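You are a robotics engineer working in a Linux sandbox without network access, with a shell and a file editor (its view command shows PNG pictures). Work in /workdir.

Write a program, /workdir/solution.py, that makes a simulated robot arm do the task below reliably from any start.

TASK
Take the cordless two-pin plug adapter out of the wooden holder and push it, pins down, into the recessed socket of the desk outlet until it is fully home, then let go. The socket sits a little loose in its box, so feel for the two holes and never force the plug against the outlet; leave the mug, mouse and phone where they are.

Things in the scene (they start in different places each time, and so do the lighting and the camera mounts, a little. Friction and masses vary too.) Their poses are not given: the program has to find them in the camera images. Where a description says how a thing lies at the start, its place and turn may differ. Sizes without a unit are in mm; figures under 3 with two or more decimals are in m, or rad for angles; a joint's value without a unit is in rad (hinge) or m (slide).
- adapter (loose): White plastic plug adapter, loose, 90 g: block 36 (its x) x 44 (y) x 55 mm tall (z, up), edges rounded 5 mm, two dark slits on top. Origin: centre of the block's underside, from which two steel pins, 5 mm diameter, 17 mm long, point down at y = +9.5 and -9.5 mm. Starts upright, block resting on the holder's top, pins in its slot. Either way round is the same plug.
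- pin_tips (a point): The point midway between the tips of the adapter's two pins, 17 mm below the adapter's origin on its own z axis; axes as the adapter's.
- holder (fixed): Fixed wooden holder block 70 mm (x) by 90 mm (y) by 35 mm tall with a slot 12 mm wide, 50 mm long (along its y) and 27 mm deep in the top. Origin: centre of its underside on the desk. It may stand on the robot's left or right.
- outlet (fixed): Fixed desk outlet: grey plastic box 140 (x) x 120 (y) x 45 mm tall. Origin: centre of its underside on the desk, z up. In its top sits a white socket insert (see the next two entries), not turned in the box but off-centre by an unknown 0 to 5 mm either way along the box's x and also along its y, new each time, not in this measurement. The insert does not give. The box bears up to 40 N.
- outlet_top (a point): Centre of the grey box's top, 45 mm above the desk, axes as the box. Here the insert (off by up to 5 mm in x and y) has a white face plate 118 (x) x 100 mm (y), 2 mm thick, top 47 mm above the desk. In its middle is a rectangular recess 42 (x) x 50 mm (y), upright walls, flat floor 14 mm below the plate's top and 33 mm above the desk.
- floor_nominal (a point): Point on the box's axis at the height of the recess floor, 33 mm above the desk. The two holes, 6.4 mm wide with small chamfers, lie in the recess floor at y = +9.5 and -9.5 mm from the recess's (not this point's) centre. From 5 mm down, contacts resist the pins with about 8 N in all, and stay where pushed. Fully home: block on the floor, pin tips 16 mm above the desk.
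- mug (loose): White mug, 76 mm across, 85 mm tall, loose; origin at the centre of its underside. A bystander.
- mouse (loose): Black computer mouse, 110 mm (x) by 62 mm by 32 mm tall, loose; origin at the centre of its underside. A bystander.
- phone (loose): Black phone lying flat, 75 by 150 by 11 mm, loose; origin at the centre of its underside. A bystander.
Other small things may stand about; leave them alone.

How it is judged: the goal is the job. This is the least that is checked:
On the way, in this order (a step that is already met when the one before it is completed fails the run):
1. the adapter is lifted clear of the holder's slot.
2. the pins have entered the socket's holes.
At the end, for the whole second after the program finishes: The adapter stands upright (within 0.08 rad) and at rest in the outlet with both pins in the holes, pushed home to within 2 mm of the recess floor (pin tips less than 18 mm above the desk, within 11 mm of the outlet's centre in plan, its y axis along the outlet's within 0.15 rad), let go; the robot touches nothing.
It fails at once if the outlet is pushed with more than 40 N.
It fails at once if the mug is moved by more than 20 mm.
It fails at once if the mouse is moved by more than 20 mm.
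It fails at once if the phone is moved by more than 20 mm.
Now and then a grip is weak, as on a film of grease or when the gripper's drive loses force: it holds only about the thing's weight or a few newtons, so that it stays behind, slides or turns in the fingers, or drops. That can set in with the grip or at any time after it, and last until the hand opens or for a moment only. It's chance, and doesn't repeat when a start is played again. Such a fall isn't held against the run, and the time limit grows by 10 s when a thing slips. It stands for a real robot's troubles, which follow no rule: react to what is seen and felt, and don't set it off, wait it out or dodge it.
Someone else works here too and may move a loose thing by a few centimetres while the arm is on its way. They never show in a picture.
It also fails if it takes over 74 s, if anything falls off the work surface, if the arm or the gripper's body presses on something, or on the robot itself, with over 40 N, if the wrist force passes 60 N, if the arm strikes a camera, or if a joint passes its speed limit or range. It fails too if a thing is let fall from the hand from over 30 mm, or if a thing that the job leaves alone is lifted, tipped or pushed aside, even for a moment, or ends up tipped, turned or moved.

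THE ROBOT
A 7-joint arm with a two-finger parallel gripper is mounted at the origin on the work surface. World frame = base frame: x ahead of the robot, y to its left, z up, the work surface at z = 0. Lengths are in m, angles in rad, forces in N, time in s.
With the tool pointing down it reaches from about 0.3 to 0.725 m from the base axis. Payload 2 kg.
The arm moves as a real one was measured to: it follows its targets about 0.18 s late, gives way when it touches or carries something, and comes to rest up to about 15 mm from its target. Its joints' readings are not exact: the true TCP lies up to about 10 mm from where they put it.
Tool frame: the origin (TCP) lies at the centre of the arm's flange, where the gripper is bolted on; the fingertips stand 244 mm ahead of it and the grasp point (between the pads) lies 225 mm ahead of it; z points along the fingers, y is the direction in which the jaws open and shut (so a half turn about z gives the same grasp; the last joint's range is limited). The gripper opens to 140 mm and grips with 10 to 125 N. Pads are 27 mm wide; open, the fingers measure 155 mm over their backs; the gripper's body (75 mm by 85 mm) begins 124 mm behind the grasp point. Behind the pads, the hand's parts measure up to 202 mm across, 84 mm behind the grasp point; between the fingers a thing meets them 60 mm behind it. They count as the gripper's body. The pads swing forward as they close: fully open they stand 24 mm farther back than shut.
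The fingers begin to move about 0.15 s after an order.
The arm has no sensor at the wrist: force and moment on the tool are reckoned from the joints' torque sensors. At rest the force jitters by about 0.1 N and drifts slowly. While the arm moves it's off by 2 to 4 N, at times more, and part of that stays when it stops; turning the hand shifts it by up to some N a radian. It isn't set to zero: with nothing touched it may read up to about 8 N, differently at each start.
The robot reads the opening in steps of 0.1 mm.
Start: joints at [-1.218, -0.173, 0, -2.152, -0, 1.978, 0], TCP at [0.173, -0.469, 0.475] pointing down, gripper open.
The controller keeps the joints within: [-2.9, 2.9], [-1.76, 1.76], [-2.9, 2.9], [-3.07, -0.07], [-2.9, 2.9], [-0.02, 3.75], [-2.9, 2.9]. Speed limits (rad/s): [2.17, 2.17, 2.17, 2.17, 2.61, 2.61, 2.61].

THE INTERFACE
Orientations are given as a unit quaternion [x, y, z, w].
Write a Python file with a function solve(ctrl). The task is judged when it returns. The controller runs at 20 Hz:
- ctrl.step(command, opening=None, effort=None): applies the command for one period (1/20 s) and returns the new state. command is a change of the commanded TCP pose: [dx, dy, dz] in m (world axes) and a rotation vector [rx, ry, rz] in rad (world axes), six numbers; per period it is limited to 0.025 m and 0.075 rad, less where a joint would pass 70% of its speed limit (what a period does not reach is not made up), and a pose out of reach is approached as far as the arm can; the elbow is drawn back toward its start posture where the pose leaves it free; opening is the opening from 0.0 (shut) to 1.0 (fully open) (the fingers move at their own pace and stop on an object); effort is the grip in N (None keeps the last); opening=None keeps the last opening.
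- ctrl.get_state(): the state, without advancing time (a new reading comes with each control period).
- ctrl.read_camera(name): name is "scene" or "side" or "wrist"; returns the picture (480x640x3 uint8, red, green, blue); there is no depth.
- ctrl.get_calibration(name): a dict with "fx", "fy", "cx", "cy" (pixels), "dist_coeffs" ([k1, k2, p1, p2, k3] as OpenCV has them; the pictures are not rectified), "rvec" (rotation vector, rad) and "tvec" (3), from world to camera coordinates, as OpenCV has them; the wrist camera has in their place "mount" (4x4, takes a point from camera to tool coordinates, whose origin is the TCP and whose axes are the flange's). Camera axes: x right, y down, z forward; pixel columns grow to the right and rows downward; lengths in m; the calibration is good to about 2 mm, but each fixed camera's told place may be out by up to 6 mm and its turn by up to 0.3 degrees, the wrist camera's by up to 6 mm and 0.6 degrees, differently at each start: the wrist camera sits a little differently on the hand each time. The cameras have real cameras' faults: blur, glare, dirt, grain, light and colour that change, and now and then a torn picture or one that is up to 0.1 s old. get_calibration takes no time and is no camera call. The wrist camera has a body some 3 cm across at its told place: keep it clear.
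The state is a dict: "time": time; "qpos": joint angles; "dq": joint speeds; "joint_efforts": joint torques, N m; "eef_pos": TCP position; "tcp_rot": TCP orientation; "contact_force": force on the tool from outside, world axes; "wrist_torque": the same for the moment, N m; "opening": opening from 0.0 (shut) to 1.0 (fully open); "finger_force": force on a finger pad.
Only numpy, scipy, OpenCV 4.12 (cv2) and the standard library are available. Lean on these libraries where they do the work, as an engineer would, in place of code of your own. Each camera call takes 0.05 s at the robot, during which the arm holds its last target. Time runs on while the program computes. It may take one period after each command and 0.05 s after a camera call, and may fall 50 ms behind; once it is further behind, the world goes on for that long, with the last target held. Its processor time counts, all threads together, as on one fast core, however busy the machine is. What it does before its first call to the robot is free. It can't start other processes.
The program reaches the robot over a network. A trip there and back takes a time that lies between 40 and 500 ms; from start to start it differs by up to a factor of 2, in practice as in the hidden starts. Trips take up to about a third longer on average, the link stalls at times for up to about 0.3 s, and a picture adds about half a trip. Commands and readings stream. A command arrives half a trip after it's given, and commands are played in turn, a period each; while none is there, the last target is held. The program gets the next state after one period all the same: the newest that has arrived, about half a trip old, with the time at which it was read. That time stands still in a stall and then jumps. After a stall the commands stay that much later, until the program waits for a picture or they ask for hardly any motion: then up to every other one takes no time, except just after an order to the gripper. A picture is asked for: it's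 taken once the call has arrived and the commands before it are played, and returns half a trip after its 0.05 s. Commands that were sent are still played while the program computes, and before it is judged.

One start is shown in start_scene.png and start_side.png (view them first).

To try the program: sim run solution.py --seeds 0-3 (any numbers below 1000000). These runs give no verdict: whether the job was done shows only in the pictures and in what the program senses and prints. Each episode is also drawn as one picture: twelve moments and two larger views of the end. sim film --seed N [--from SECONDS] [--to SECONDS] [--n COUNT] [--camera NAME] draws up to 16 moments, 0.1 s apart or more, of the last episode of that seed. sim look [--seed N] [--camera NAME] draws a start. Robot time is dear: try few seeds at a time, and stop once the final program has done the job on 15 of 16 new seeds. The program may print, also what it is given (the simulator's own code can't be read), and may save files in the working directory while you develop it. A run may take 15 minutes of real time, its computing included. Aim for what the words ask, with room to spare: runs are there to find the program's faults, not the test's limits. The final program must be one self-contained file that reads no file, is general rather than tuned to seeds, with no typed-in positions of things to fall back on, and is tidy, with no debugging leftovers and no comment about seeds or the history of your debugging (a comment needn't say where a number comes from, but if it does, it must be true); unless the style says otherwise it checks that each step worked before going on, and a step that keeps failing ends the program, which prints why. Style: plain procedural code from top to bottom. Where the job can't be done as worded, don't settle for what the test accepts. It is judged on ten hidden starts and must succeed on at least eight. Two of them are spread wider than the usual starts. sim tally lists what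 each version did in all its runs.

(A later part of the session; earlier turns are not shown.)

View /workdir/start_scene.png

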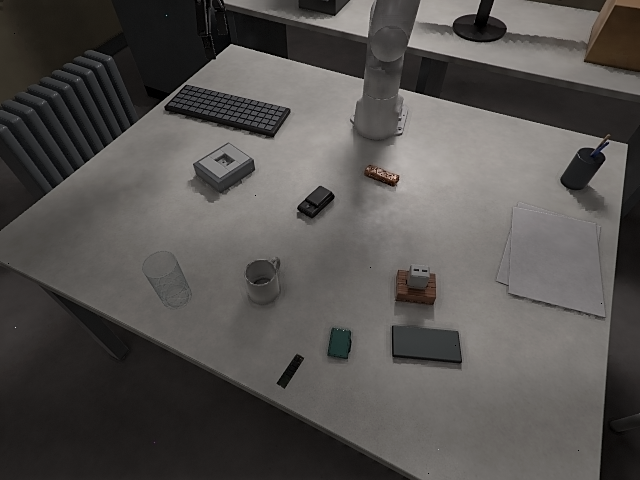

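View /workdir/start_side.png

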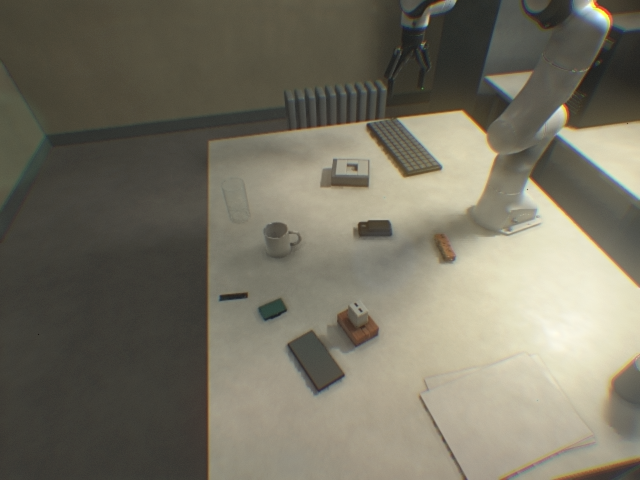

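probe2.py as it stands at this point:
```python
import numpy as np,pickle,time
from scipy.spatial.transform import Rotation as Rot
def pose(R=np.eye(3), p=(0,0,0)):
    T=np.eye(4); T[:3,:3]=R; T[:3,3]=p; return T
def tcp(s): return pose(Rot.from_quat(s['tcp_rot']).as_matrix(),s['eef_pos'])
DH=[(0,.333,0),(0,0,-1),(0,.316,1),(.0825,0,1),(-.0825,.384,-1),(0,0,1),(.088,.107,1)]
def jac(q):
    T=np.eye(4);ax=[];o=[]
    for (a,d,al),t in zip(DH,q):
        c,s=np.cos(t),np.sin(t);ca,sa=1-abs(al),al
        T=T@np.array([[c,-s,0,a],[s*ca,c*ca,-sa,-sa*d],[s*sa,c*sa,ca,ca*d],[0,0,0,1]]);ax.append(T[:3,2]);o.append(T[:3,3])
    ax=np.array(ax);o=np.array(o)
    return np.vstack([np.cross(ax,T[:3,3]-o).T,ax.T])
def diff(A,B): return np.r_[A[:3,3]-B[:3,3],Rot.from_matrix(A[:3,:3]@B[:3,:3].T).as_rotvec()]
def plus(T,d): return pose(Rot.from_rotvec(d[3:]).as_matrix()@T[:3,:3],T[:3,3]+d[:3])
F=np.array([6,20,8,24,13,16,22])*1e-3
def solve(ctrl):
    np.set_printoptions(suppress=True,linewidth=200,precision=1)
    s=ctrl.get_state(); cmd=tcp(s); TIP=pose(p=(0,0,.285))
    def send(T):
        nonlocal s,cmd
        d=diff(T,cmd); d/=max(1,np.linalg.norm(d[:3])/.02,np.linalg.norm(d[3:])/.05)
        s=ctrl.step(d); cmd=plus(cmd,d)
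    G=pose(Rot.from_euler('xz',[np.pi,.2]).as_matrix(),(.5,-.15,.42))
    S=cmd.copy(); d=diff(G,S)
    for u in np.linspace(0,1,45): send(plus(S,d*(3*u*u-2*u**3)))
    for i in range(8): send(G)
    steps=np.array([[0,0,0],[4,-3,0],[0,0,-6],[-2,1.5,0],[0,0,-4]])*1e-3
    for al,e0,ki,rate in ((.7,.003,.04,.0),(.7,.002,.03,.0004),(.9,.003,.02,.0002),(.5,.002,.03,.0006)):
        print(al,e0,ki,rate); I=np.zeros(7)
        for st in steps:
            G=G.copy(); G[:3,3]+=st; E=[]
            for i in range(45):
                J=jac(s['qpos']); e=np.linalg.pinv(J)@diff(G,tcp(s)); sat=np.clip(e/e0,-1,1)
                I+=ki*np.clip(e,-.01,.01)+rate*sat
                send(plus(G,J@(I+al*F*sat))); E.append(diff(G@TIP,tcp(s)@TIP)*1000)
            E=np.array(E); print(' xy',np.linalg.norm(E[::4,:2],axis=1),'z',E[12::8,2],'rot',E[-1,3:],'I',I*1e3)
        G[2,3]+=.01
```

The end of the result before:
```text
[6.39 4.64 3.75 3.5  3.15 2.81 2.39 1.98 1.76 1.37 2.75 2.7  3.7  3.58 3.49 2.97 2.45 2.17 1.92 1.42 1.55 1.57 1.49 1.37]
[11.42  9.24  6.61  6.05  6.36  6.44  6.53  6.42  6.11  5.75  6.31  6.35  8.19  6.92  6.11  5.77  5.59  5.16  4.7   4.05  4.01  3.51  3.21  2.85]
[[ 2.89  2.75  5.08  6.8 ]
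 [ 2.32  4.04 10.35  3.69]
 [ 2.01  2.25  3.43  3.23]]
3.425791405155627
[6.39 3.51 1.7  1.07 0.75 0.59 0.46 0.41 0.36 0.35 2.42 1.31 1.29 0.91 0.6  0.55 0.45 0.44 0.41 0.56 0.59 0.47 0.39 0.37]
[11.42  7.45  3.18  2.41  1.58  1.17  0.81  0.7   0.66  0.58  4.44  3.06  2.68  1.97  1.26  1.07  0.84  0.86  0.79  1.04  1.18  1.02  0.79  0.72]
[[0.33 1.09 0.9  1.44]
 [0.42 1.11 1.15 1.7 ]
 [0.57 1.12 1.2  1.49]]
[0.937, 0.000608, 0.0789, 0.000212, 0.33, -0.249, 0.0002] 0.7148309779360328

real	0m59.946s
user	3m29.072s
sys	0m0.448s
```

```bash
cd /workdir; python3 - <<'E'
s=open('probe2.py').read()
a=s.index("    for al,e0,ki,rate in")
s=s[:a]+'''    Kq=np.diag([40,30,50,25,35,25,10.]);Kx=np.diag([400,400,400,15,15,15.]);Fn=np.array([.6,1.3,.7,1.35,.5,.45,.55]); LOG=[]
    for al,e0,ki,lead,kp,dz in ((.9,.0008,.075,.3,-.25,.0002),(.75,.0012,.07,.25,-.1,.0002),(.6,.001,.08,.2,0,.0001)):
        print(al,e0,ki,lead); I=np.zeros(7)
        for st in steps:
            G=G.copy(); G[:3,3]+=st; E=[]
            for i in range(40):
                J=jac(s['qpos']); K=Kq+J.T@Kx@J
                e=np.linalg.pinv(J)@(diff(G,tcp(s))-lead*J@s['dq']); sat=np.clip((e-np.clip(e,-dz,dz))/e0,-1,1)
                I=np.clip(I+ki*K@np.clip(e,-.01,.01),-1.5*Fn,1.5*Fn)
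                send(plus(G,J@(kp*e+np.linalg.solve(K,I+al*Fn*sat)))); E.append(diff(G@TIP,tcp(s)@TIP)*1000); LOG.append((cmd,G,s))
            E=np.array(E); print(' xy',np.linalg.norm(E[::3,:2],axis=1),'z',E[12::8,2],'rot',E[-1,3:],'I',I/Fn,'F',np.std([l[2]['contact_force'] for l in LOG[-30:]],0))
        G[2,3]+=.01
    pickle.dump(LOG,open('d/p2.pk','wb'))
'''
open('probe3.py','w').write(s)
E
sim run probe3.py --seeds 3
```

```text
seed 3: ran (34.03 s)
  peaks (forces smoothed over 0.04 s; joint_speed as a share of its limit): {'wrist_N': 1.07, 'joint_speed': 0.2}
  printed:
    0.9 0.0008 0.075 0.3
     xy [8.1 6.3 3.7 0.9 1.9 2.7 0.6 1.1 1.6 0.6 0.9 1.4 0.6 0.4] z [-0.6 -0.1 -0.2 -0.3] rot [-0.2  0.5  0. ] I [ 0.   0.   0.1 -0.2 -0.8 -0.2 -0.3] F [0.7 0.7 0.6]
     xy [5.  4.6 1.7 1.5 1.7 0.1 0.4 1.  0.3 0.5 1.1 0.3 0.4 1.1] z [0.9 0.3 0.2 0.2] rot [-0.5 -0.2 -2.1] I [-0.3 -0.1 -0.2  0.  -1.  -0.1 -0.2] F [0.7 0.7 0.8]
     xy [0.9 0.8 0.2 1.8 1.7 0.4 1.6 1.  1.3 0.5 1.4 0.5 1.1 0.3] z [0.6 0.3 0.2 0.2] rot [-0.7 -0.9 -0.9] I [-0.  -0.3  0.  -0.1 -1.   0.2 -0.2] F [0.6 0.5 0.6]
     xy [2.5 2.5 2.1 0.5 1.6 0.4 0.8 0.8 0.8 1.  0.5 0.9 0.2 1.1] z [0.1 0.1 0.  0. ] rot [ 0.2 -0.3  1.8] I [ 0.1 -0.4  0.2 -0.2 -1.   0.3 -0.3] F [0.6 0.5 0.6]
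     xy [0.8 0.6 0.3 0.7 0.6 1.4 0.3 0.5 0.5 0.6 0.6 0.3 0.6 0.2] z [0.6 0.6 0.6 0.5] rot [-0.4 -0.3 -0.3] I [-0.2 -0.6 -0.1 -0.1 -1.1  0.3 -0.2] F [0.5 0.5 0.5]
    0.75 0.0012 0.07 0.25
     xy [0.3 0.2 1.2 2.7 3.4 2.9 1.7 1.7 1.7 1.6 1.4 1.1 0.9 0.9] z [-1.8 -1.3 -1.3 -0.6] rot [ 0.3  1.6 -0.4] I [-0.1 -0.1 -0.1 -0.3 -0.  -0.4  0.1] F [0.4 0.6 0.3]
     xy [4.2 4.4 3.7 3.7 0.8 0.8 1.  0.6 0.5 0.5 0.5 0.4 0.4 0.4] z [1.6 1.4 1.4 0.7] rot [-0.8 -0.2  2.4] I [-0.1 -0.5 -0.1  0.2 -0.3 -0.2 -0.2] F [0.9 0.3 0.5]
     xy [0.4 0.4 0.4 0.5 0.9 0.8 0.5 0.4 0.5 0.5 0.5 0.5 0.4 0.4] z [-0.4 -0.1  0.1  0.5] rot [-1.2 -1.4  1.3] I [-0.1 -0.4 -0.1 -0.3 -0.7  0.3 -0.5] F [0.7 0.7 0.3]
     xy [2.6 2.6 1.7 0.2 0.3 0.2 0.2 0.2 0.2 0.2 0.2 0.2 0.1 0.2] z [-0.  -0.1 -0.1 -0.1] rot [-0.7 -0.1 -0.3] I [ 0.1 -0.5  0.1 -0.4 -0.8  0.4 -0.4] F [0.2 0.3 0.3]
     xy [0.1 0.1 0.2 0.8 1.1 1.1 1.2 1.2 1.2 1.1 1.1 0.9 0.5 0.3] z [0.8 0.9 0.9 0.4] rot [-0.1  2.1 -0.3] I [ 0.1 -0.3  0.1 -0.  -1.   0.3 -0.4] F [0.3 0.4 0.2]
    0.6 0.001 0.08 0.2
     xy [0.2 0.2 0.8 2.7 3.7 3.8 2.4 1.6 1.6 1.6 1.6 1.4 1.1 0.6] z [-1.7 -1.4 -1.4 -0.9] rot [-0.6  0.2 -0.3] I [ 0.  -0.2  0.  -0.4 -0.2 -0.4  0.1] F [0.6 0.4 0.5]
     xy [4.6 4.8 4.  3.1 2.4 1.7 1.1 0.8 0.7 0.6 0.6 0.5 0.5 0.5] z [1.  0.1 0.2 0. ] rot [-0.7  0.8  2.3] I [-0.2  0.  -0.2  0.1 -0.6 -0.2 -0.3] F [0.2 0.4 0.4]
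     xy [0.5 0.5 0.9 1.1 1.  0.6 0.6 0.8 0.9 1.  1.  1.  1.  0.9] z [0.8 0.5 0.5 0.9] rot [-1.5 -1.8  2.2] I [-0.4 -0.5 -0.4 -0.5 -1.1  0.4 -0.6] F [0.5 0.5 0.4]
     xy [3.1 2.9 1.4 0.4 0.5 0.5 0.4 0.4 0.2 0.3 0.3 0.3 0.3 0.2] z [-0.  0.  0.  0.] rot [-0.4 -0.   1.3] I [ 0.3 -0.7  0.3 -0.6 -1.3  0.5 -0.7] F [0.5 0.3 0.7]
     xy [0.2 0.  0.2 0.9 0.9 0.9 0.9 0.9 0.9 0.9 1.  1.  1.  1. ] z [0.1 0.1 0.2 0.1] rot [-0.   0.8  0.4] I [ 0.4 -0.2  0.4 -0.3 -1.5  0.4 -0.8] F [0.3 0.2 0.2]
seed 3 drawn, picture: /workdir/pics/film_16_3.png
1 run
```

```bash
cd /workdir; cat > solution.py <<'E'
"""Take the plug adapter out of its holder and push it home in the desk outlet.

The fixed cameras find the holder and the outlet roughly. The wrist camera then fits
edge models of the adapter and the socket, both in one picture, so that errors of the
arm and of the camera mount cancel. Poses are 4x4 matrices; lengths are in metres.
"""
from types import SimpleNamespace

import cv2
import numpy as np
from scipy.spatial.transform import Rotation

# The things. The socket's frame lies in the middle of the recess floor.
BLOCK = np.array([0.036, 0.044, 0.055])
PIN_LENGTH = 0.017
HOLDER = np.array([0.070, 0.090, 0.035])
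BOX = np.array([0.140, 0.120, 0.045])
PLATE = (0.118, 0.100)
RECESS = (0.042, 0.050)
RECESS_DEPTH = 0.014
FLOOR_HEIGHT = 0.033

# The arm: modified Denavit-Hartenberg rows (a, d, alpha), its springs and its friction.
LINKS = [(0, 0.333, 0), (0, 0, -90), (0, 0.316, 90), (0.0825, 0, 90),
         (-0.0825, 0.384, -90), (0, 0, 90), (0.088, 0.107, 90)]
JOINT_STIFFNESS = np.diag([40.0, 30, 50, 25, 35, 25, 10])
TOOL_STIFFNESS = np.diag([400.0, 400, 400, 15, 15, 15])
JOINT_FRICTION = np.array([0.6, 1.3, 0.7, 1.35, 0.5, 0.45, 0.55])
PERIOD = 0.05

STROKE = 0.140
OPEN = 0.55
GRIP_FORCE = 80.0
GRIP_REACH = 0.266        # from the flange to the underside of the held block
TRAVEL_HEIGHT = 0.40      # of the flange; the held pins then clear the mug
FEEL_FORCE = 5.0
SEAT_FORCE = 20.0

PLAN_CELL = 0.0025
PLAN_ORIGIN = np.array([0.15, -0.60])
PLAN_SHAPE = (280, 480)


class Failure(Exception):
    """A step failed in a way that trying again will not mend."""


# ---------------------------------------------------------------- poses

def pose(position=(0, 0, 0), rotvec=(0, 0, 0)):
    T = np.eye(4)
    T[:3, :3] = cv2.Rodrigues(np.array(rotvec, float))[0]
    T[:3, 3] = position
    return T


def inverse(T):
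    return np.linalg.inv(T)


def transform(T, points):
    return points @ T[:3, :3].T + T[:3, 3]


def difference(A, B):
    """Shift and rotation vector, in world axes, that take B to A."""
    return np.r_[A[:3, 3] - B[:3, 3], Rotation.from_matrix(A[:3, :3] @ B[:3, :3].T).as_rotvec()]


def displaced(T, change):
    out = pose(T[:3, 3] + change[:3], change[3:])
    out[:3, :3] = out[:3, :3] @ T[:3, :3]
    return out


def raised(T, height):
    return pose((0, 0, height)) @ T


def facing_out(T):
    """Of an upright thing's two equivalent frames, the one whose x points away from the robot."""
    return T if T[0, 0] >= 0 else T @ pose(rotvec=(0, 0, np.pi))


def box_corners(size, bottom=0.0):
    return np.array([[a * size[0] / 2, b * size[1] / 2, bottom + c * size[2]]
                     for c in (0, 1) for a, b in ((1, 1), (-1, 1), (-1, -1), (1, -1))])


GRASP = pose((0, 0, GRIP_REACH), (np.pi, 0, 0))     # the flange in the adapter's frame
PIN_TIPS = pose((0, 0, -PIN_LENGTH))


# ---------------------------------------------------------------- the arm

def flange(state):
    return pose(state["eef_pos"], Rotation.from_quat(state["tcp_rot"]).as_rotvec())


def jacobian(q):
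    T, axes, origins = np.eye(4), [], []
    for (a, d, alpha), angle in zip(LINKS, q):
        T = T @ pose((a, 0, 0), (np.radians(alpha), 0, 0)) @ pose((0, 0, d), (0, 0, angle))
        axes.append(T[:3, 2])
        origins.append(T[:3, 3])
    return np.vstack([np.cross(axes, T[:3, 3] - np.array(origins)).T, np.transpose(axes)])


def send(arm, target, **gripper):
    """One control period toward the target pose."""
    change = difference(target, arm.target)
    change /= max(1, np.linalg.norm(change[:3]) / 0.024, np.linalg.norm(change[3:]) / 0.06)
    arm.state = arm.ctrl.step(change, **gripper)
    arm.target = displaced(arm.target, change)


def wait(arm, seconds, **gripper):
    for _ in range(round(seconds / PERIOD)):
        send(arm, arm.target, **gripper)


def move(arm, goal, speed=0.3, **gripper):
    """Smooth straight move through free space."""
    start = arm.target
    change = difference(goal, start)
    seconds = 1.5 * max(np.linalg.norm(change[:3]) / speed, np.linalg.norm(change[3:]) / 0.8, 0.3)
    for u in np.linspace(0, 1, round(seconds / PERIOD) + 1)[1:]:
        send(arm, displaced(start, change * u * u * (3 - 2 * u)), **gripper)
    arm.integral[:] = 0


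def come_to_rest(arm):
    wait(arm, 0.2)
    for _ in range(16):
        if np.abs(jacobian(arm.state["qpos"])[:3] @ arm.state["dq"]).max() < 0.006:
            break
        wait(arm, PERIOD)


def servo_step(arm, goal, press=0.0, at=None):
    """One period of fine control, which adds the torque that joint friction takes away.

    With a point `at`, the height is left to the arm's spring and the point is pressed
    down with `press` newtons more.
    """
    J = jacobian(arm.state["qpos"])
    stiffness = JOINT_STIFFNESS + J.T @ TOOL_STIFFNESS @ J
    error = difference(goal, flange(arm.state)) - 0.27 * J @ arm.state["dq"]
    torque = np.zeros(7)
    if at is not None:
        error[2] = 0
        force = np.array([0, 0, -press])
        torque = J.T @ np.r_[force, np.cross(at - arm.state["eef_pos"], force)]
    error = np.linalg.pinv(J) @ error
    arm.integral += 0.075 * stiffness @ np.clip(error, -0.01, 0.01)
    arm.integral = np.clip(arm.integral, -1.5 * JOINT_FRICTION, 1.5 * JOINT_FRICTION)
    direction = np.clip((error - np.clip(error, -2e-4, 2e-4)) / 1e-3, -1, 1)
    torque = torque + arm.integral + 0.8 * JOINT_FRICTION * direction
    send(arm, displaced(goal, J @ (np.linalg.solve(stiffness, torque) - 0.2 * error)))


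def settle(arm, goal, tolerance, seconds=2.5):
    """Bring the fingertips to within the tolerance of where the goal puts them, and stop."""
    tip, good = pose((0, 0, GRIP_REACH)), 0
    for _ in range(round(seconds / PERIOD)):
        servo_step(arm, goal)
        error = difference(goal @ tip, flange(arm.state) @ tip)
        near = np.linalg.norm(error * [1, 1, 0.5, 0.05, 0.05, 0.03]) < tolerance
        good = good + 1 if near else 0
        if good == 4:
            break
    send(arm, goal)
    come_to_rest(arm)


def vertical_force(arm, periods=6):
    readings = []
    for _ in range(periods):
        wait(arm, PERIOD)
        readings.append(arm.state["contact_force"][2])
    return np.mean(readings)


def close_hand(arm):
    """Grip, and return the width held."""
    wait(arm, 0.4, opening=0.0, effort=GRIP_FORCE)
    for _ in range(15):
        before = arm.state["opening"]
        wait(arm, 0.15)
        if before < OPEN - 0.05 and abs(arm.state["opening"] - before) < 0.002:
            break
    return arm.state["opening"] * STROKE


def open_hand(arm):
    wait(arm, 0.3, opening=OPEN)
    for _ in range(40):
        if arm.state["opening"] > OPEN - 0.03:
            return
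        wait(arm, PERIOD)
    raise Failure("the hand does not open")


# ---------------------------------------------------------------- cameras

def take_picture(arm, name="wrist"):
    calibration = arm.ctrl.get_calibration(name)
    image = arm.ctrl.read_camera(name)
    arm.state = arm.ctrl.get_state()
    if name == "wrist":
        camera = flange(arm.state) @ np.asarray(calibration["mount"])
    else:
        camera = inverse(pose(calibration["tvec"], calibration["rvec"]))
    return SimpleNamespace(image=image, calibration=calibration, camera=camera,
                           flange=flange(arm.state))


def project(view, points):
    """Pixels of world points; quicker than cv2.projectPoints, which also builds a Jacobian."""
    c = view.calibration
    k1, k2, p1, p2, k3 = c["dist_coeffs"]
    local = transform(inverse(view.camera), points)
    x, y = local[..., 0] / local[..., 2], local[..., 1] / local[..., 2]
    r = x * x + y * y
    gain = 1 + r * (k1 + r * (k2 + r * k3))
    u = x * gain + 2 * p1 * x * y + p2 * (r + 2 * x * x)
    v = y * gain + 2 * p2 * x * y + p1 * (r + 2 * y * y)
    return np.stack([c["fx"] * u + c["cx"], c["fy"] * v + c["cy"]], -1)


# ---------------------------------------------------------------- rough places, from the fixed cameras

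def plan_view(view, height):
    """The picture as seen from straight above, true at the given height."""
    xy = PLAN_ORIGIN + PLAN_CELL * np.moveaxis(np.indices(PLAN_SHAPE), 0, -1)
    pixels = project(view, np.dstack([xy, np.full(PLAN_SHAPE, height)])).astype(np.float32)
    return cv2.remap(view.image, pixels, None, cv2.INTER_LINEAR,
                     borderMode=cv2.BORDER_REPLICATE).astype(np.float32)


def plan_template(view, T, height, parts, half):
    """Convex parts (corners, shade) of a thing at T, drawn as plan_view would show them."""
    canvas = np.full((2 * half + 1, 2 * half + 1), 128, np.uint8)
    eye = view.camera[:3, 3]
    for corners, shade in parts:
        rays = transform(T, corners) - eye
        xy = eye[:2] + rays[:, :2] * (height - eye[2]) / rays[:, 2:]
        cells = ((xy - T[:2, 3]) / PLAN_CELL + half)[:, ::-1]
        hull = cv2.convexHull(np.round(16 * cells).astype(np.int32))
        cv2.fillConvexPoly(canvas, hull, shade, cv2.LINE_AA, 4)
    return canvas.astype(np.float32)


def peaks(score, count, spacing=24):
    score = score.copy()
    for _ in range(count):
        i, j = np.unravel_index(score.argmax(), score.shape)
        score[max(i - spacing, 0):i + spacing, max(j - spacing, 0):j + spacing] = score.min()
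        yield np.array([i, j])


def rank_places(views, maps, cells, height, parts, half, sharpen=lambda a: a):
    """Match a thing's template in all views near each cell; poses on the desk, best first."""
    slack, found = 14, []
    yaws = np.radians(np.arange(-90, 90, 7.5))
    for cell in cells:
        xy = PLAN_ORIGIN + PLAN_CELL * cell
        scores = np.zeros((len(yaws), 2 * slack + 1, 2 * slack + 1))
        for view, plan in zip(views, maps):
            window = cv2.getRectSubPix(plan, (2 * (half + slack) + 1,) * 2, cell[::-1].astype(float))
            for score, yaw in zip(scores, yaws):
                template = sharpen(plan_template(view, pose((*xy, 0), (0, 0, yaw)), height, parts, half))
                match = cv2.matchTemplate(window, template, cv2.TM_CCOEFF_NORMED)
                score += cv2.blur(cv2.dilate(match, np.ones((5, 5))), (3, 3)) / len(views)
        k, i, j = np.unravel_index(scores.argmax(), scores.shape)
        xy = xy + PLAN_CELL * (np.array([i, j]) - slack)
        found.append((scores.max(), pose((*xy, 0), (0, 0, yaws[k]))))
    places = []
    for _, T in sorted(found, key=lambda f: -f[0]):
        apart = all(np.linalg.norm(T[:2, 3] - other[:2, 3]) > 0.04 for other in places)
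        if apart and 0.25 < np.linalg.norm(T[:2, 3]) < 0.8:
            places.append(T)
    return places


def band_pass(image):
    return cv2.GaussianBlur(image, (0, 0), 0.8) - cv2.GaussianBlur(image, (0, 0), 4)


def outlet_places(views):
    """The outlet is a light plate with a darker middle on a grey box."""
    parts = [(box_corners(BOX), 50), (box_corners((*PLATE, 0), BOX[2]), 170),
             (box_corners((*RECESS, 0), BOX[2]), 100)]
    maps = [band_pass(np.log(plan_view(view, BOX[2]).mean(2) + 10)) for view in views]
    half, best = 44, -1
    for yaw in np.radians(np.arange(0, 180, 12)):
        T = pose((0.5, 0, 0), (0, 0, yaw))
        score = 0
        for view, plan in zip(views, maps):
            template = band_pass(plan_template(view, T, BOX[2], parts, half))
            match = cv2.matchTemplate(np.pad(plan, half), template, cv2.TM_CCOEFF_NORMED)
            score = score + cv2.dilate(match, np.ones((5, 5)))
        best = np.maximum(best, score)
    return rank_places(views, maps, peaks(best, 4), BOX[2], parts, half, band_pass)


def holder_places(views):
    """The holder is a block that is redder than the desk, partly hidden by the adapter."""
    parts = [(box_corners(HOLDER), 255), (box_corners(BLOCK, HOLDER[2]), 128)]
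    maps = []
    for view in views:
        colour = np.log(cv2.GaussianBlur(plan_view(view, HOLDER[2]), (0, 0), 0.8) + 8)
        red = colour[..., 0] - colour[..., 1:].mean(2)
        desk = cv2.medianBlur(cv2.resize(red, None, fx=0.05, fy=0.05, interpolation=cv2.INTER_AREA), 5)
        maps.append(np.clip(red - cv2.resize(desk, PLAN_SHAPE[::-1]), 0, 0.35))
    shared = cv2.blur(np.min([cv2.blur(plan, (9, 9)) for plan in maps], 0), (21, 21))
    return rank_places(views, maps, peaks(shared, 5), HOLDER[2], parts, 32)


# ---------------------------------------------------------------- exact poses, from the wrist camera
# An edge model has rows (point, tangent, sign) and runs anticlockwise round what it outlines.
# The sign is +1 where the inside is lighter, -1 where it is darker, 0 where it may be either.

def edge(start, end, sign, spacing):
    length = np.linalg.norm(end - start)
    tangent = (end - start) / length
    along = np.linspace(0.001, length - 0.001, max(2, round(length / spacing)))
    return np.c_[start + along[:, None] * tangent, np.tile([*tangent, sign], (len(along), 1))]


def rectangle(size, centre, sign, spacing):
    corners = box_corners((*size, 0))[:4] + centre
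    return np.vstack([edge(corners[i - 1], corners[i], sign, spacing) for i in range(4)])


def outline(size, radius, eye, spacing):
    """The silhouette of a box with rounded edges, as seen from the eye."""
    half, axes, edges = size / 2 - radius, np.eye(3), []
    for k in range(3):
        i, j = (k + 1) % 3, (k + 2) % 3
        for a, b in ((1, 1), (-1, 1), (-1, -1), (1, -1)):
            middle = axes[2] * size[2] / 2 + a * half[i] * axes[i] + b * half[j] * axes[j]
            sight = (eye - middle) * (1 - axes[k])
            sight /= np.linalg.norm(sight)
            for way in (axes[k], -axes[k]):
                normal = np.cross(way, sight)
                if a * normal[i] > 0 and b * normal[j] > 0:
                    centre = middle + radius * normal
                    edges.append(edge(centre + way * half[k], centre - way * half[k], 0, spacing))
    return np.vstack(edges)


def socket_edges(eye):
    top = (0, 0, RECESS_DEPTH)
    return np.vstack([rectangle(PLATE, top, 1, 0.003), rectangle(RECESS, top, -1, 0.003)])


def holder_edges(eye):
    return outline(HOLDER, 0.001, eye, 0.004)


def adapter_edges(eye):
    slits = [rectangle((0.0056, 0.012), (0, y, BLOCK[2]), -1, 0.001) for y in (-0.0095, 0.0095)]
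    return np.vstack([outline(BLOCK, 0.005, eye, 0.0015)] + (slits if eye[2] > BLOCK[2] else []))


def visible_edges(view, model, T, hidden):
    """The model's rows that show in the picture, their pixels and their inward normals."""
    edges = model((inverse(T) @ view.camera)[:3, 3])
    pixels = project(view, transform(T, edges[:, :3]))
    tangent = project(view, transform(T, edges[:, :3] + 1e-4 * edges[:, 3:6])) - pixels
    normal = tangent[:, ::-1] * [1, -1] / np.linalg.norm(tangent, axis=1, keepdims=True)
    shown = (pixels > 4).all(1) & (pixels < np.array(view.image.shape[1::-1]) - 5).all(1)
    for corners in hidden:
        hull = cv2.convexHull(project(view, corners).astype(np.float32))
        shown &= [cv2.pointPolygonTest(hull, p, True) < -4 for p in pixels.tolist()]
    return edges[shown], pixels[shown], normal[shown]


def edge_strength(slope, sign):
    either = np.sqrt(np.einsum("...i,...i", slope, slope) / 3)
    return np.where(sign == 0, either, np.maximum(slope @ np.full(3, 1 / 3, slope.dtype) * sign, 0))


def smoothed(view, sigma):
    """The picture with even noise and a standard exposure."""
    image = np.sqrt(view.image.astype(np.float32) + 4)
    return cv2.GaussianBlur(image, (0, 0), sigma) * (13 / float(image[::8, ::8].mean()))


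def search_pose(view, model, guesses, reach, hidden=()):
    """Slide each guess over the picture, by up to `reach` pixels; (score, pose), best first."""
    image = smoothed(view, 2.0)
    du, dv = cv2.Sobel(image, -1, 1, 0, scale=1 / 8), cv2.Sobel(image, -1, 0, 1, scale=1 / 8)
    steps = np.arange(-reach, reach + 1, 3)
    shifts = np.stack(np.meshgrid(steps, steps), -1).reshape(-1, 2)
    found = []
    for T in guesses:
        edges, pixels, normal = (a[::2] for a in visible_edges(view, model, T, hidden))
        if len(edges) < 12:
            continue
        at = (pixels + shifts[:, None]).astype(np.float32)
        normal = normal.astype(np.float32)
        slope = (cv2.remap(du, at, None, cv2.INTER_NEAREST) * normal[:, :1]
                 + cv2.remap(dv, at, None, cv2.INTER_NEAREST) * normal[:, 1:])
        score = np.tanh(edge_strength(slope, edges[:, 6].astype(np.float32)) / 0.25).mean(1)
        centre = transform(T, edges[:, :3].mean(0))
        per_metre = (project(view, centre + 1e-3 * np.eye(3)[:2]) - project(view, centre)).T * 1e3
        shift = np.linalg.solve(per_metre, shifts[score.argmax()])
        found.append((score.max(), pose((*shift, 0)) @ T))
    return sorted(found, key=lambda f: -f[0])


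def refine_pose(view, model, T, tilt, hidden=()):
    """Fit the model to nearby edges, `tilt` being how far off its tilt may be.

    Returns the pose and the share of the model that lies on an edge.
    """
    image, start = smoothed(view, 0.7), T
    prior = 1 / np.square([0.01, 0.01, 0.01, tilt, tilt, 0.1])
    for reach in (7, 5, 3, 2):
        edges, pixels, normal = visible_edges(view, model, T, hidden)
        if len(edges) < 24:
            return T, 0.0
        steps = np.arange(-reach - 1, reach + 1.1, 0.5)
        lines = pixels[:, None] + steps[:, None] * normal[:, None]
        sideways = (normal[:, ::-1] * [1, -1])[:, None]
        profile = sum(cv2.remap(image, (lines + s * sideways).astype(np.float32), None, cv2.INTER_CUBIC,
                                borderMode=cv2.BORDER_REPLICATE) for s in (-1.5, 0, 1.5)) / 3
        strength = edge_strength(profile[:, 2:] - profile[:, :-2], edges[:, 6:])
        left, mid, right, steps = strength[:, :-2], strength[:, 1:-1], strength[:, 2:], steps[2:-2]
        merit = mid * (mid > left) * (mid >= right) * np.exp(-0.5 * (steps / reach) ** 2)
        best = np.arange(len(edges)), merit.argmax(1)
        seen = merit[best] > 0.08
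        bend = np.minimum((left - 2 * mid + right)[best], -1e-6)
        offset = seen * (steps[best[1]] + 0.25 * (left - right)[best] / bend)
        marks = pixels + offset[:, None] * normal

        def misfit(T):
            return np.sum((project(view, transform(T, edges[:, :3])) - marks) * normal, 1)

        error = misfit(T)
        J = np.stack([misfit(T @ pose(d[:3], d[3:])) - error for d in 1e-5 * np.eye(6)], 1) / 1e-5
        for _ in range(4):
            weight = seen * np.minimum(mid[best] / 0.4, 1) / (1 + (4 * error / reach) ** 2)
            drift = difference(inverse(start) @ T, np.eye(4))
            step = np.linalg.solve(J.T @ (weight[:, None] * J) + np.diag(prior),
                                   -J.T @ (weight * error) - prior * drift)
            T = T @ pose(step[:3], step[3:])
            error = misfit(T)
    return T, np.mean(seen & (np.abs(error) < 1))


def turned(T, limit, step=0.06):
    count = round(limit / step)
    return [displaced(T, np.array([0, 0, 0, 0, 0, k * step])) for k in range(-count, count + 1)]


def fit_pose(view, model, guesses, reach, tilt=0.02, hidden=(), tries=1):
    """The pose near one of the guesses that fits the picture well, or None."""
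    fits = [refine_pose(view, model, T, tilt, hidden)
            for _, T in search_pose(view, model, guesses, reach, hidden)[:tries]]
    T, share = max(fits, key=lambda f: f[1], default=(None, 0))
    return T if share > 0.6 else None


def observe(arm, fit):
    """Fit a wrist picture, taking up to three in case one is spoilt."""
    for _ in range(3):
        found = fit(take_picture(arm))
        if found is not None:
            return found
    return None


def fingers(view, width):
    """Generous convex covers of the two fingers."""
    return [transform(view.flange @ pose((0, side * (width / 2 + 0.012), 0)),
                      box_corners((0.04, 0.036, 0.15), 0.10)) for side in (-1, 1)]


# ---------------------------------------------------------------- steps of the job

def above(T):
    """The flange pointing straight down at travel height over an upright thing."""
    yaw = np.arctan2(T[1, 0], T[0, 0])
    return pose((*T[:2, 3], TRAVEL_HEIGHT - GRIP_REACH), (0, 0, yaw)) @ GRASP


def survey(arm, places, model, height, name):
    """Visit the likely places in turn until the wrist camera confirms the thing."""
    for place in places[:3]:
        move(arm, above(place))
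        come_to_rest(arm)
        guesses = turned(raised(place, height), 0.18)
        found = observe(arm, lambda view: fit_pose(view, model, guesses, 42, tries=2))
        if found is None:
            guesses = turned(raised(place, height), np.pi / 2)
            found = observe(arm, lambda view: fit_pose(view, model, guesses, 42, tries=3))
        if found is not None:
            return facing_out(found)
    raise Failure(f"the {name} was not found")


def grasp(arm, adapter):
    """Grip the standing adapter; returns its pose in the hand, or None."""
    for height, tolerance in ((0.05, 0.004), (0.0, 0.0012)):
        goal = raised(adapter @ GRASP, height)
        move(arm, goal, 0.1, opening=OPEN)
        come_to_rest(arm)
        settle(arm, goal, tolerance)
        adapter = observe(arm, lambda view: fit_pose(view, adapter_edges, turned(adapter, 0.06), 36, 0.005))
        if adapter is None:
            return None
    if np.linalg.norm(difference(adapter @ GRASP, flange(arm.state))[:3]) > 0.003:
        settle(arm, adapter @ GRASP, 0.0012)
    width = close_hand(arm)
    print("width", width)
    if abs(width - BLOCK[1]) > 0.004:
        return None
    return observe(arm, lambda view: fit_held(view, inverse(GRASP)))


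def fit_held(view, held):
    adapter = fit_pose(view, adapter_edges, [view.flange @ held], 21, 0.015)
    return None if adapter is None else inverse(view.flange) @ adapter


def fit_both(view, socket, held):
    held = fit_held(view, held)
    if held is None:
        return None
    hidden = fingers(view, BLOCK[1]) + [transform(view.flange @ held, box_corners(BLOCK))]
    socket = fit_pose(view, socket_edges, [socket], 21, 0.02, hidden)
    return None if socket is None else (socket, held)


def pin_tips(arm, socket, held):
    """Where the pin tips are, in the socket's frame."""
    return (inverse(socket) @ flange(arm.state) @ held @ PIN_TIPS)[:3, 3]


def plug_goal(socket, held, tips):
    return socket @ pose(tips) @ inverse(held @ PIN_TIPS)


def solve(ctrl):
    state = ctrl.get_state()
    arm = SimpleNamespace(ctrl=ctrl, state=state, target=flange(state), integral=np.zeros(7))
    views = [take_picture(arm, name) for name in ("scene", "side")]
    outlets, holders = outlet_places(views), holder_places(views)
    socket = survey(arm, outlets, socket_edges, FLOOR_HEIGHT, "outlet")
    holder = survey(arm, holders, holder_edges, 0, "holder")
    adapter = observe(arm, lambda view: fit_pose(view, adapter_edges, turned(holder @ pose((0, 0, HOLDER[2])), 0.3), 48, 0.005))
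    held = grasp(arm, adapter)
    show("held", held)
    move(arm, raised(arm.target, 0.045), 0.08)
    come_to_rest(arm)
    held = observe(arm, lambda view: fit_held(view, held))
    show("held", held)
    move(arm, above(flange(arm.state) @ held))
    move(arm, above(socket))
    for height, tolerance in ((0.03, 0.003), (0.005, 0.0008), (0.004, 0.0006)):
        goal = plug_goal(socket, held, (0, 0, height))
        if abs(pin_tips(arm, socket, held)[2] - height) > 0.01:
            move(arm, goal, 0.1)
            come_to_rest(arm)
        settle(arm, goal, tolerance)
        socket, held = observe(arm, lambda view: fit_both(view, socket, held))
        show("held", held); show("socket", socket); print(arm.state["time"], pin_tips(arm, socket, held) * 1e3)
    zero = vertical_force(arm)
    for i in range(50):
        servo_step(arm, plug_goal(socket, held, (0, 0, max(0.004 - 0.0003 * i, -0.005))))
        if i % 3 == 0: print(pin_tips(arm, socket, held) * 1e3, arm.state["contact_force"] - [0, 0, zero])
    print("push")
    tips = pin_tips(arm, socket, held)
    for i in range(70):
        press = min(0.35 * i, 20)
        servo_step(arm, plug_goal(socket, held, (*tips[:2], max(tips[2] - 0.0004 * i, -0.017))), press, socket[:3, 3])
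        if i % 3 == 0: print(press, pin_tips(arm, socket, held) * 1e3, arm.state["contact_force"] - [0, 0, zero])
        if arm.state["contact_force"][2] - zero > 24: break
    socket, held = observe(arm, lambda view: fit_both(view, socket, held))
    show("held", held); print(pin_tips(arm, socket, held) * 1e3)
    move(arm, flange(arm.state))
    open_hand(arm)
    move(arm, raised(arm.target, 0.06), 0.1)
    come_to_rest(arm)
    take_picture(arm)
E
cat > devtail.py <<'E'

import pickle as _pk, time as _tm, traceback as _tb
np.set_printoptions(suppress=True,linewidth=200,precision=2)
def _six(T): return np.r_[T[:3,3]*1000,Rotation.from_matrix(T[:3,:3]).as_euler('xyz',degrees=True)]
def show(n,T): print(n,None if T is None else _six(T))
_solve=solve; _refine=refine_pose; _take=take_picture
_D=dict(log=[],views=[],fits=[])
def take_picture(arm,name='wrist'):
    v=_take(arm,name); v.name=name; v.state=arm.state; v.idx=len(_D['views']); _D['views'].append(v); return v
def refine_pose(view,model,T,*a,**k):
    r=_refine(view,model,T,*a,**k); _D['fits'].append((view.idx,model.__name__,T,r[0],r[1],a,k)); return r
class _C:
    def __init__(s,c): s.c=c
    def __getattr__(s,n): return getattr(s.c,n)
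    def step(s,d,**k):
        r=s.c.step(d,**k); _D['log'].append((np.array(d),k,r)); return r
def solve(ctrl):
    name=f'd/r_{_tm.time():.2f}.pk'; print(name)
    try: _solve(_C(ctrl))
    except Exception: print(_tb.format_exc())
    finally:
        print('shares',' '.join(f"{f[0]}{f[1][0]}{f[4]:.2f}" for f in _D['fits']))
        _pk.dump(_D,open(name,'wb'))
E
cat > dev.sh <<'E'
cat solution.py devtail.py $2 > dev.py; sim run dev.py --seeds $1 | grep -v drawn
E
cat > ov.py <<'E'
import sys,pickle,glob
from solution import *
def overlay(D,i,z=1,c=None,wh=None):
    v=D['views'][i]; c=c or (319.5,239.5); wh=wh or (640,480); o=np.array(c)-(np.array(wh)-1)/2
    im=cv2.resize(cv2.getRectSubPix(v.image,wh,c),None,fx=z,fy=z,interpolation=cv2.INTER_CUBIC); y=15
    cv2.putText(im,f"{i} t={v.state['time']:.1f}",(5,y),0,.5,(255,0,255),1)
    for f in D['fits']:
        if f[0]==i:
            e,px,n=visible_edges(v,globals()[f[1]],f[3],f[5][1] if len(f[5])>1 else ())
            for p in px: cv2.circle(im,tuple(np.round(((p-o+.5)*z-.5)*16).astype(int)),12,(0,255,0) if f[4]>.6 else (255,0,0),-1,cv2.LINE_AA,4)
            y+=15; cv2.putText(im,f"{f[1]} {f[4]:.2f}",(5,y),0,.5,(255,0,255),1)
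    return im
def grid(I,n):
    I=I+[np.zeros_like(I[0])]*(-len(I)%n); cv2.imwrite('m.png',np.vstack([np.hstack(I[i:i+n]) for i in range(0,len(I),n)])[...,::-1])
if __name__=='__main__':
    f=sys.argv[1]; f=sorted(glob.glob('d/r_*'))[int(f)] if len(f)<4 else f
    D=pickle.load(open(f,'rb')); idx=[int(a) for a in sys.argv[2:]] or range(2,len(D['views']))
    grid([overlay(D,i) for i in idx],3)
E
python3 - <<'E'
from solution import *
import pickle,glob,time
for f in sorted(glob.glob('d/p0*')):
    D=pickle.load(open(f,'rb'))
    V=[SimpleNamespace(image=D[n],calibration=D[n+'_cal'],camera=inverse(pose(D[n+'_cal']['tvec'],D[n+'_cal']['rvec']))) for n in('scene','side')]
    t=time.process_time();o=outlet_places(V)[0];h=holder_places(V)[0]
    print([np.round([*T[:2,3],np.arctan2(T[1,0],T[0,0])],3) for T in(o,h)],time.process_time()-t)
E
sh dev.sh 4; python3 ov.py -1
```

View /workdir/m.png

```text
[array([ 0.568,  0.34 , -0.131]), array([ 0.425, -0.18 ,  0.393])] 2.2651860370000003
[array([ 0.55 , -0.062,  0.262]), array([ 0.595,  0.183, -0.524])] 2.1174098139999997
[array([ 0.585, -0.192, -0.393]), array([ 0.612,  0.228, -0.393])] 2.0678119070000003
[array([ 0.49 , -0.105, -0.262]), array([ 0.608,  0.305, -0.393])] 2.1833356219999995
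[array([ 0.495,  0.188, -0.393]), array([ 0.377, -0.212, -0.262])] 2.084915459000001
[array([ 0.428,  0.205, -0.393]), array([ 0.397, -0.172,  0.   ])] 2.1160335139999997
[array([ 0.575, -0.175, -0.131]), array([ 0.495,  0.16 , -0.131])] 2.0336502140000015
[array([ 0.535, -0.222, -0.131]), array([0.432, 0.2  , 0.262])] 2.0408992029999986
[array([0.47 , 0.285, 0.262]), array([ 0.512, -0.227, -0.262])] 1.8867244039999989
[array([0.498, 0.085, 0.393]), array([ 0.58 , -0.158,  0.262])] 1.965712946
[array([ 0.48 , -0.31 ,  0.393]), array([ 0.513,  0.262, -0.393])] 2.1367874120000003
[array([ 0.485, -0.25 , -0.393]), array([ 0.448,  0.095, -0.524])] 1.9197709849999995
seed 4: ran (34.98 s, 0.94 s of it while the program computed)
  peaks (forces smoothed over 0.04 s; joint_speed as a share of its limit): {'wrist_N': 19.74, 'joint_speed': 0.28}
  printed:
    d/r_1799216100.06.pk
    width 0.0419
    held [  -2.62    0.52  266.07 -179.62   -0.22   -0.37]
    held [  -2.42    0.64  267.43 -179.63   -0.47   -0.6 ]
    held [  -2.98    0.15  264.8  -179.41   -0.28   -0.59]
    socket [ 495.45 -113.29   32.74   -0.08   -1.07  -18.31]
    19.625 [-1.84  1.83 29.59]
    held [  -2.77    0.37  265.9  -179.55   -0.42   -0.34]
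    socket [ 495.62 -111.68   32.45   -0.12   -0.99  -18.14]
    22.1583 [ 0.69 -1.42  3.69]
    held [  -2.76    0.37  265.94 -179.54   -0.44   -0.3 ]
    socket [ 495.65 -111.52   32.53    0.03   -0.98  -18.16]
    25.0333 [0.21 0.52 3.83]
    [0.21 0.83 3.84] [-1.61 -1.42  0.05]
    [0.09 0.4  3.82] [-1.35 -1.08  0.28]
    [-0.29 -1.    3.41] [-0.66 -0.78 -0.39]
    [ 0.05 -0.11  3.45] [-0.56 -1.03  1.33]
    [-0.03  0.87  2.8 ] [-1.17 -0.03  1.11]
    [-0.55 -0.55  1.62] [-0.07 -0.55  0.82]
    [-1.12 -0.88  0.64] [-0.48 -1.42 -0.48]
    [-0.58  0.69 -0.34] [-2.01 -1.01  0.04]
    [-0.48  0.76 -1.45] [-1.65 -1.3   0.85]
    [-0.58 -0.43 -1.67] [-2.82 -0.28  1.25]
    [ 0.11 -0.03 -2.  ] [-2.69  0.05  0.7 ]
    [ 0.21  0.8  -3.91] [-2.33 -0.54  0.83]
    [-0.46 -0.14 -5.11] [ 0.28 -0.15  1.94]
    [-0.19 -0.05 -5.05] [-0.57 -0.75  2.68]
    [-0.18  0.36 -5.03] [-0.98 -0.96  2.03]
    [-0.17  0.04 -5.05] [-1.15 -0.78  2.05]
    [-0.12 -0.33 -5.04] [-0.36 -1.68  1.06]
    push
    0.0 [-0.17 -0.1  -5.05] [-1.17 -1.33  1.43]
    1.0499999999999998 [-0.19  0.19 -5.05] [-1.88 -2.36  1.31]
    2.0999999999999996 [-0.12 -0.3  -5.04] [-1.38 -2.33 -0.03]
    3.15 [-0.2  -0.4  -5.32] [-0.43 -2.24  0.39]
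    4.199999999999999 [-0.32  0.11 -6.73] [-1.19 -2.95  6.13]
    5.25 [-0.38  0.12 -6.79] [-1.95 -2.64  6.9 ]
    6.3 [-0.31  0.11 -6.82] [-2.22 -1.83  7.77]
    7.35 [-0.38  0.11 -6.96] [-2.66 -2.07  8.54]
    8.399999999999999 [-0.42  0.1  -7.64] [-1.69  0.98  8.65]
    9.45 [-0.59  0.11 -9.98] [-1.39  0.05  7.32]
    10.5 [ -0.91   0.14 -12.84] [ 0.23 -0.24  8.62]
    11.549999999999999 [ -0.75   0.21 -16.26] [-1.33 -0.94  8.17]
    12.6 [ -0.8    0.32 -18.21] [-1.2  -1.88  7.67]
    13.649999999999999 [ -0.73   0.38 -18.76] [-1.89 -0.74 11.59]
    14.7 [ -0.78   0.34 -18.82] [-2.03 -0.99 12.37]
    15.749999999999998 [ -0.81   0.35 -18.85] [-2.14 -0.46 13.79]
    16.799999999999997 [ -0.85   0.32 -18.91] [-1.68 -0.11 14.84]
    17.849999999999998 [ -0.8    0.26 -18.96] [-2.02  0.9  15.61]
    18.9 [ -0.81   0.28 -18.97] [-2.46  1.17 16.05]
    19.95 [ -0.94   0.28 -19.03] [-1.57  1.27 17.07]
    20 [ -0.93   0.23 -19.06] [-2.26  1.48 18.45]
    20 [ -0.94   0.27 -19.09] [-2.99  1.5  19.  ]
    20 [ -0.94   0.25 -19.09] [-2.64  1.49 18.89]
    20 [ -0.94   0.23 -19.09] [-2.46  1.46 18.8 ]
    held [  -3.21    0.17  266.07 -179.38   -0.99   -0.44]
    [ -0.72   0.13 -18.61]
    shares 2s0.99 2s0.99 3h0.84 3h0.85 4a0.97 5a0.88 6a0.86 7a0.69 8a0.69 9a0.75 9s1.00 10a0.70 10s0.97 11a0.70 11s0.97 12a0.78 12s0.99
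1 run
```

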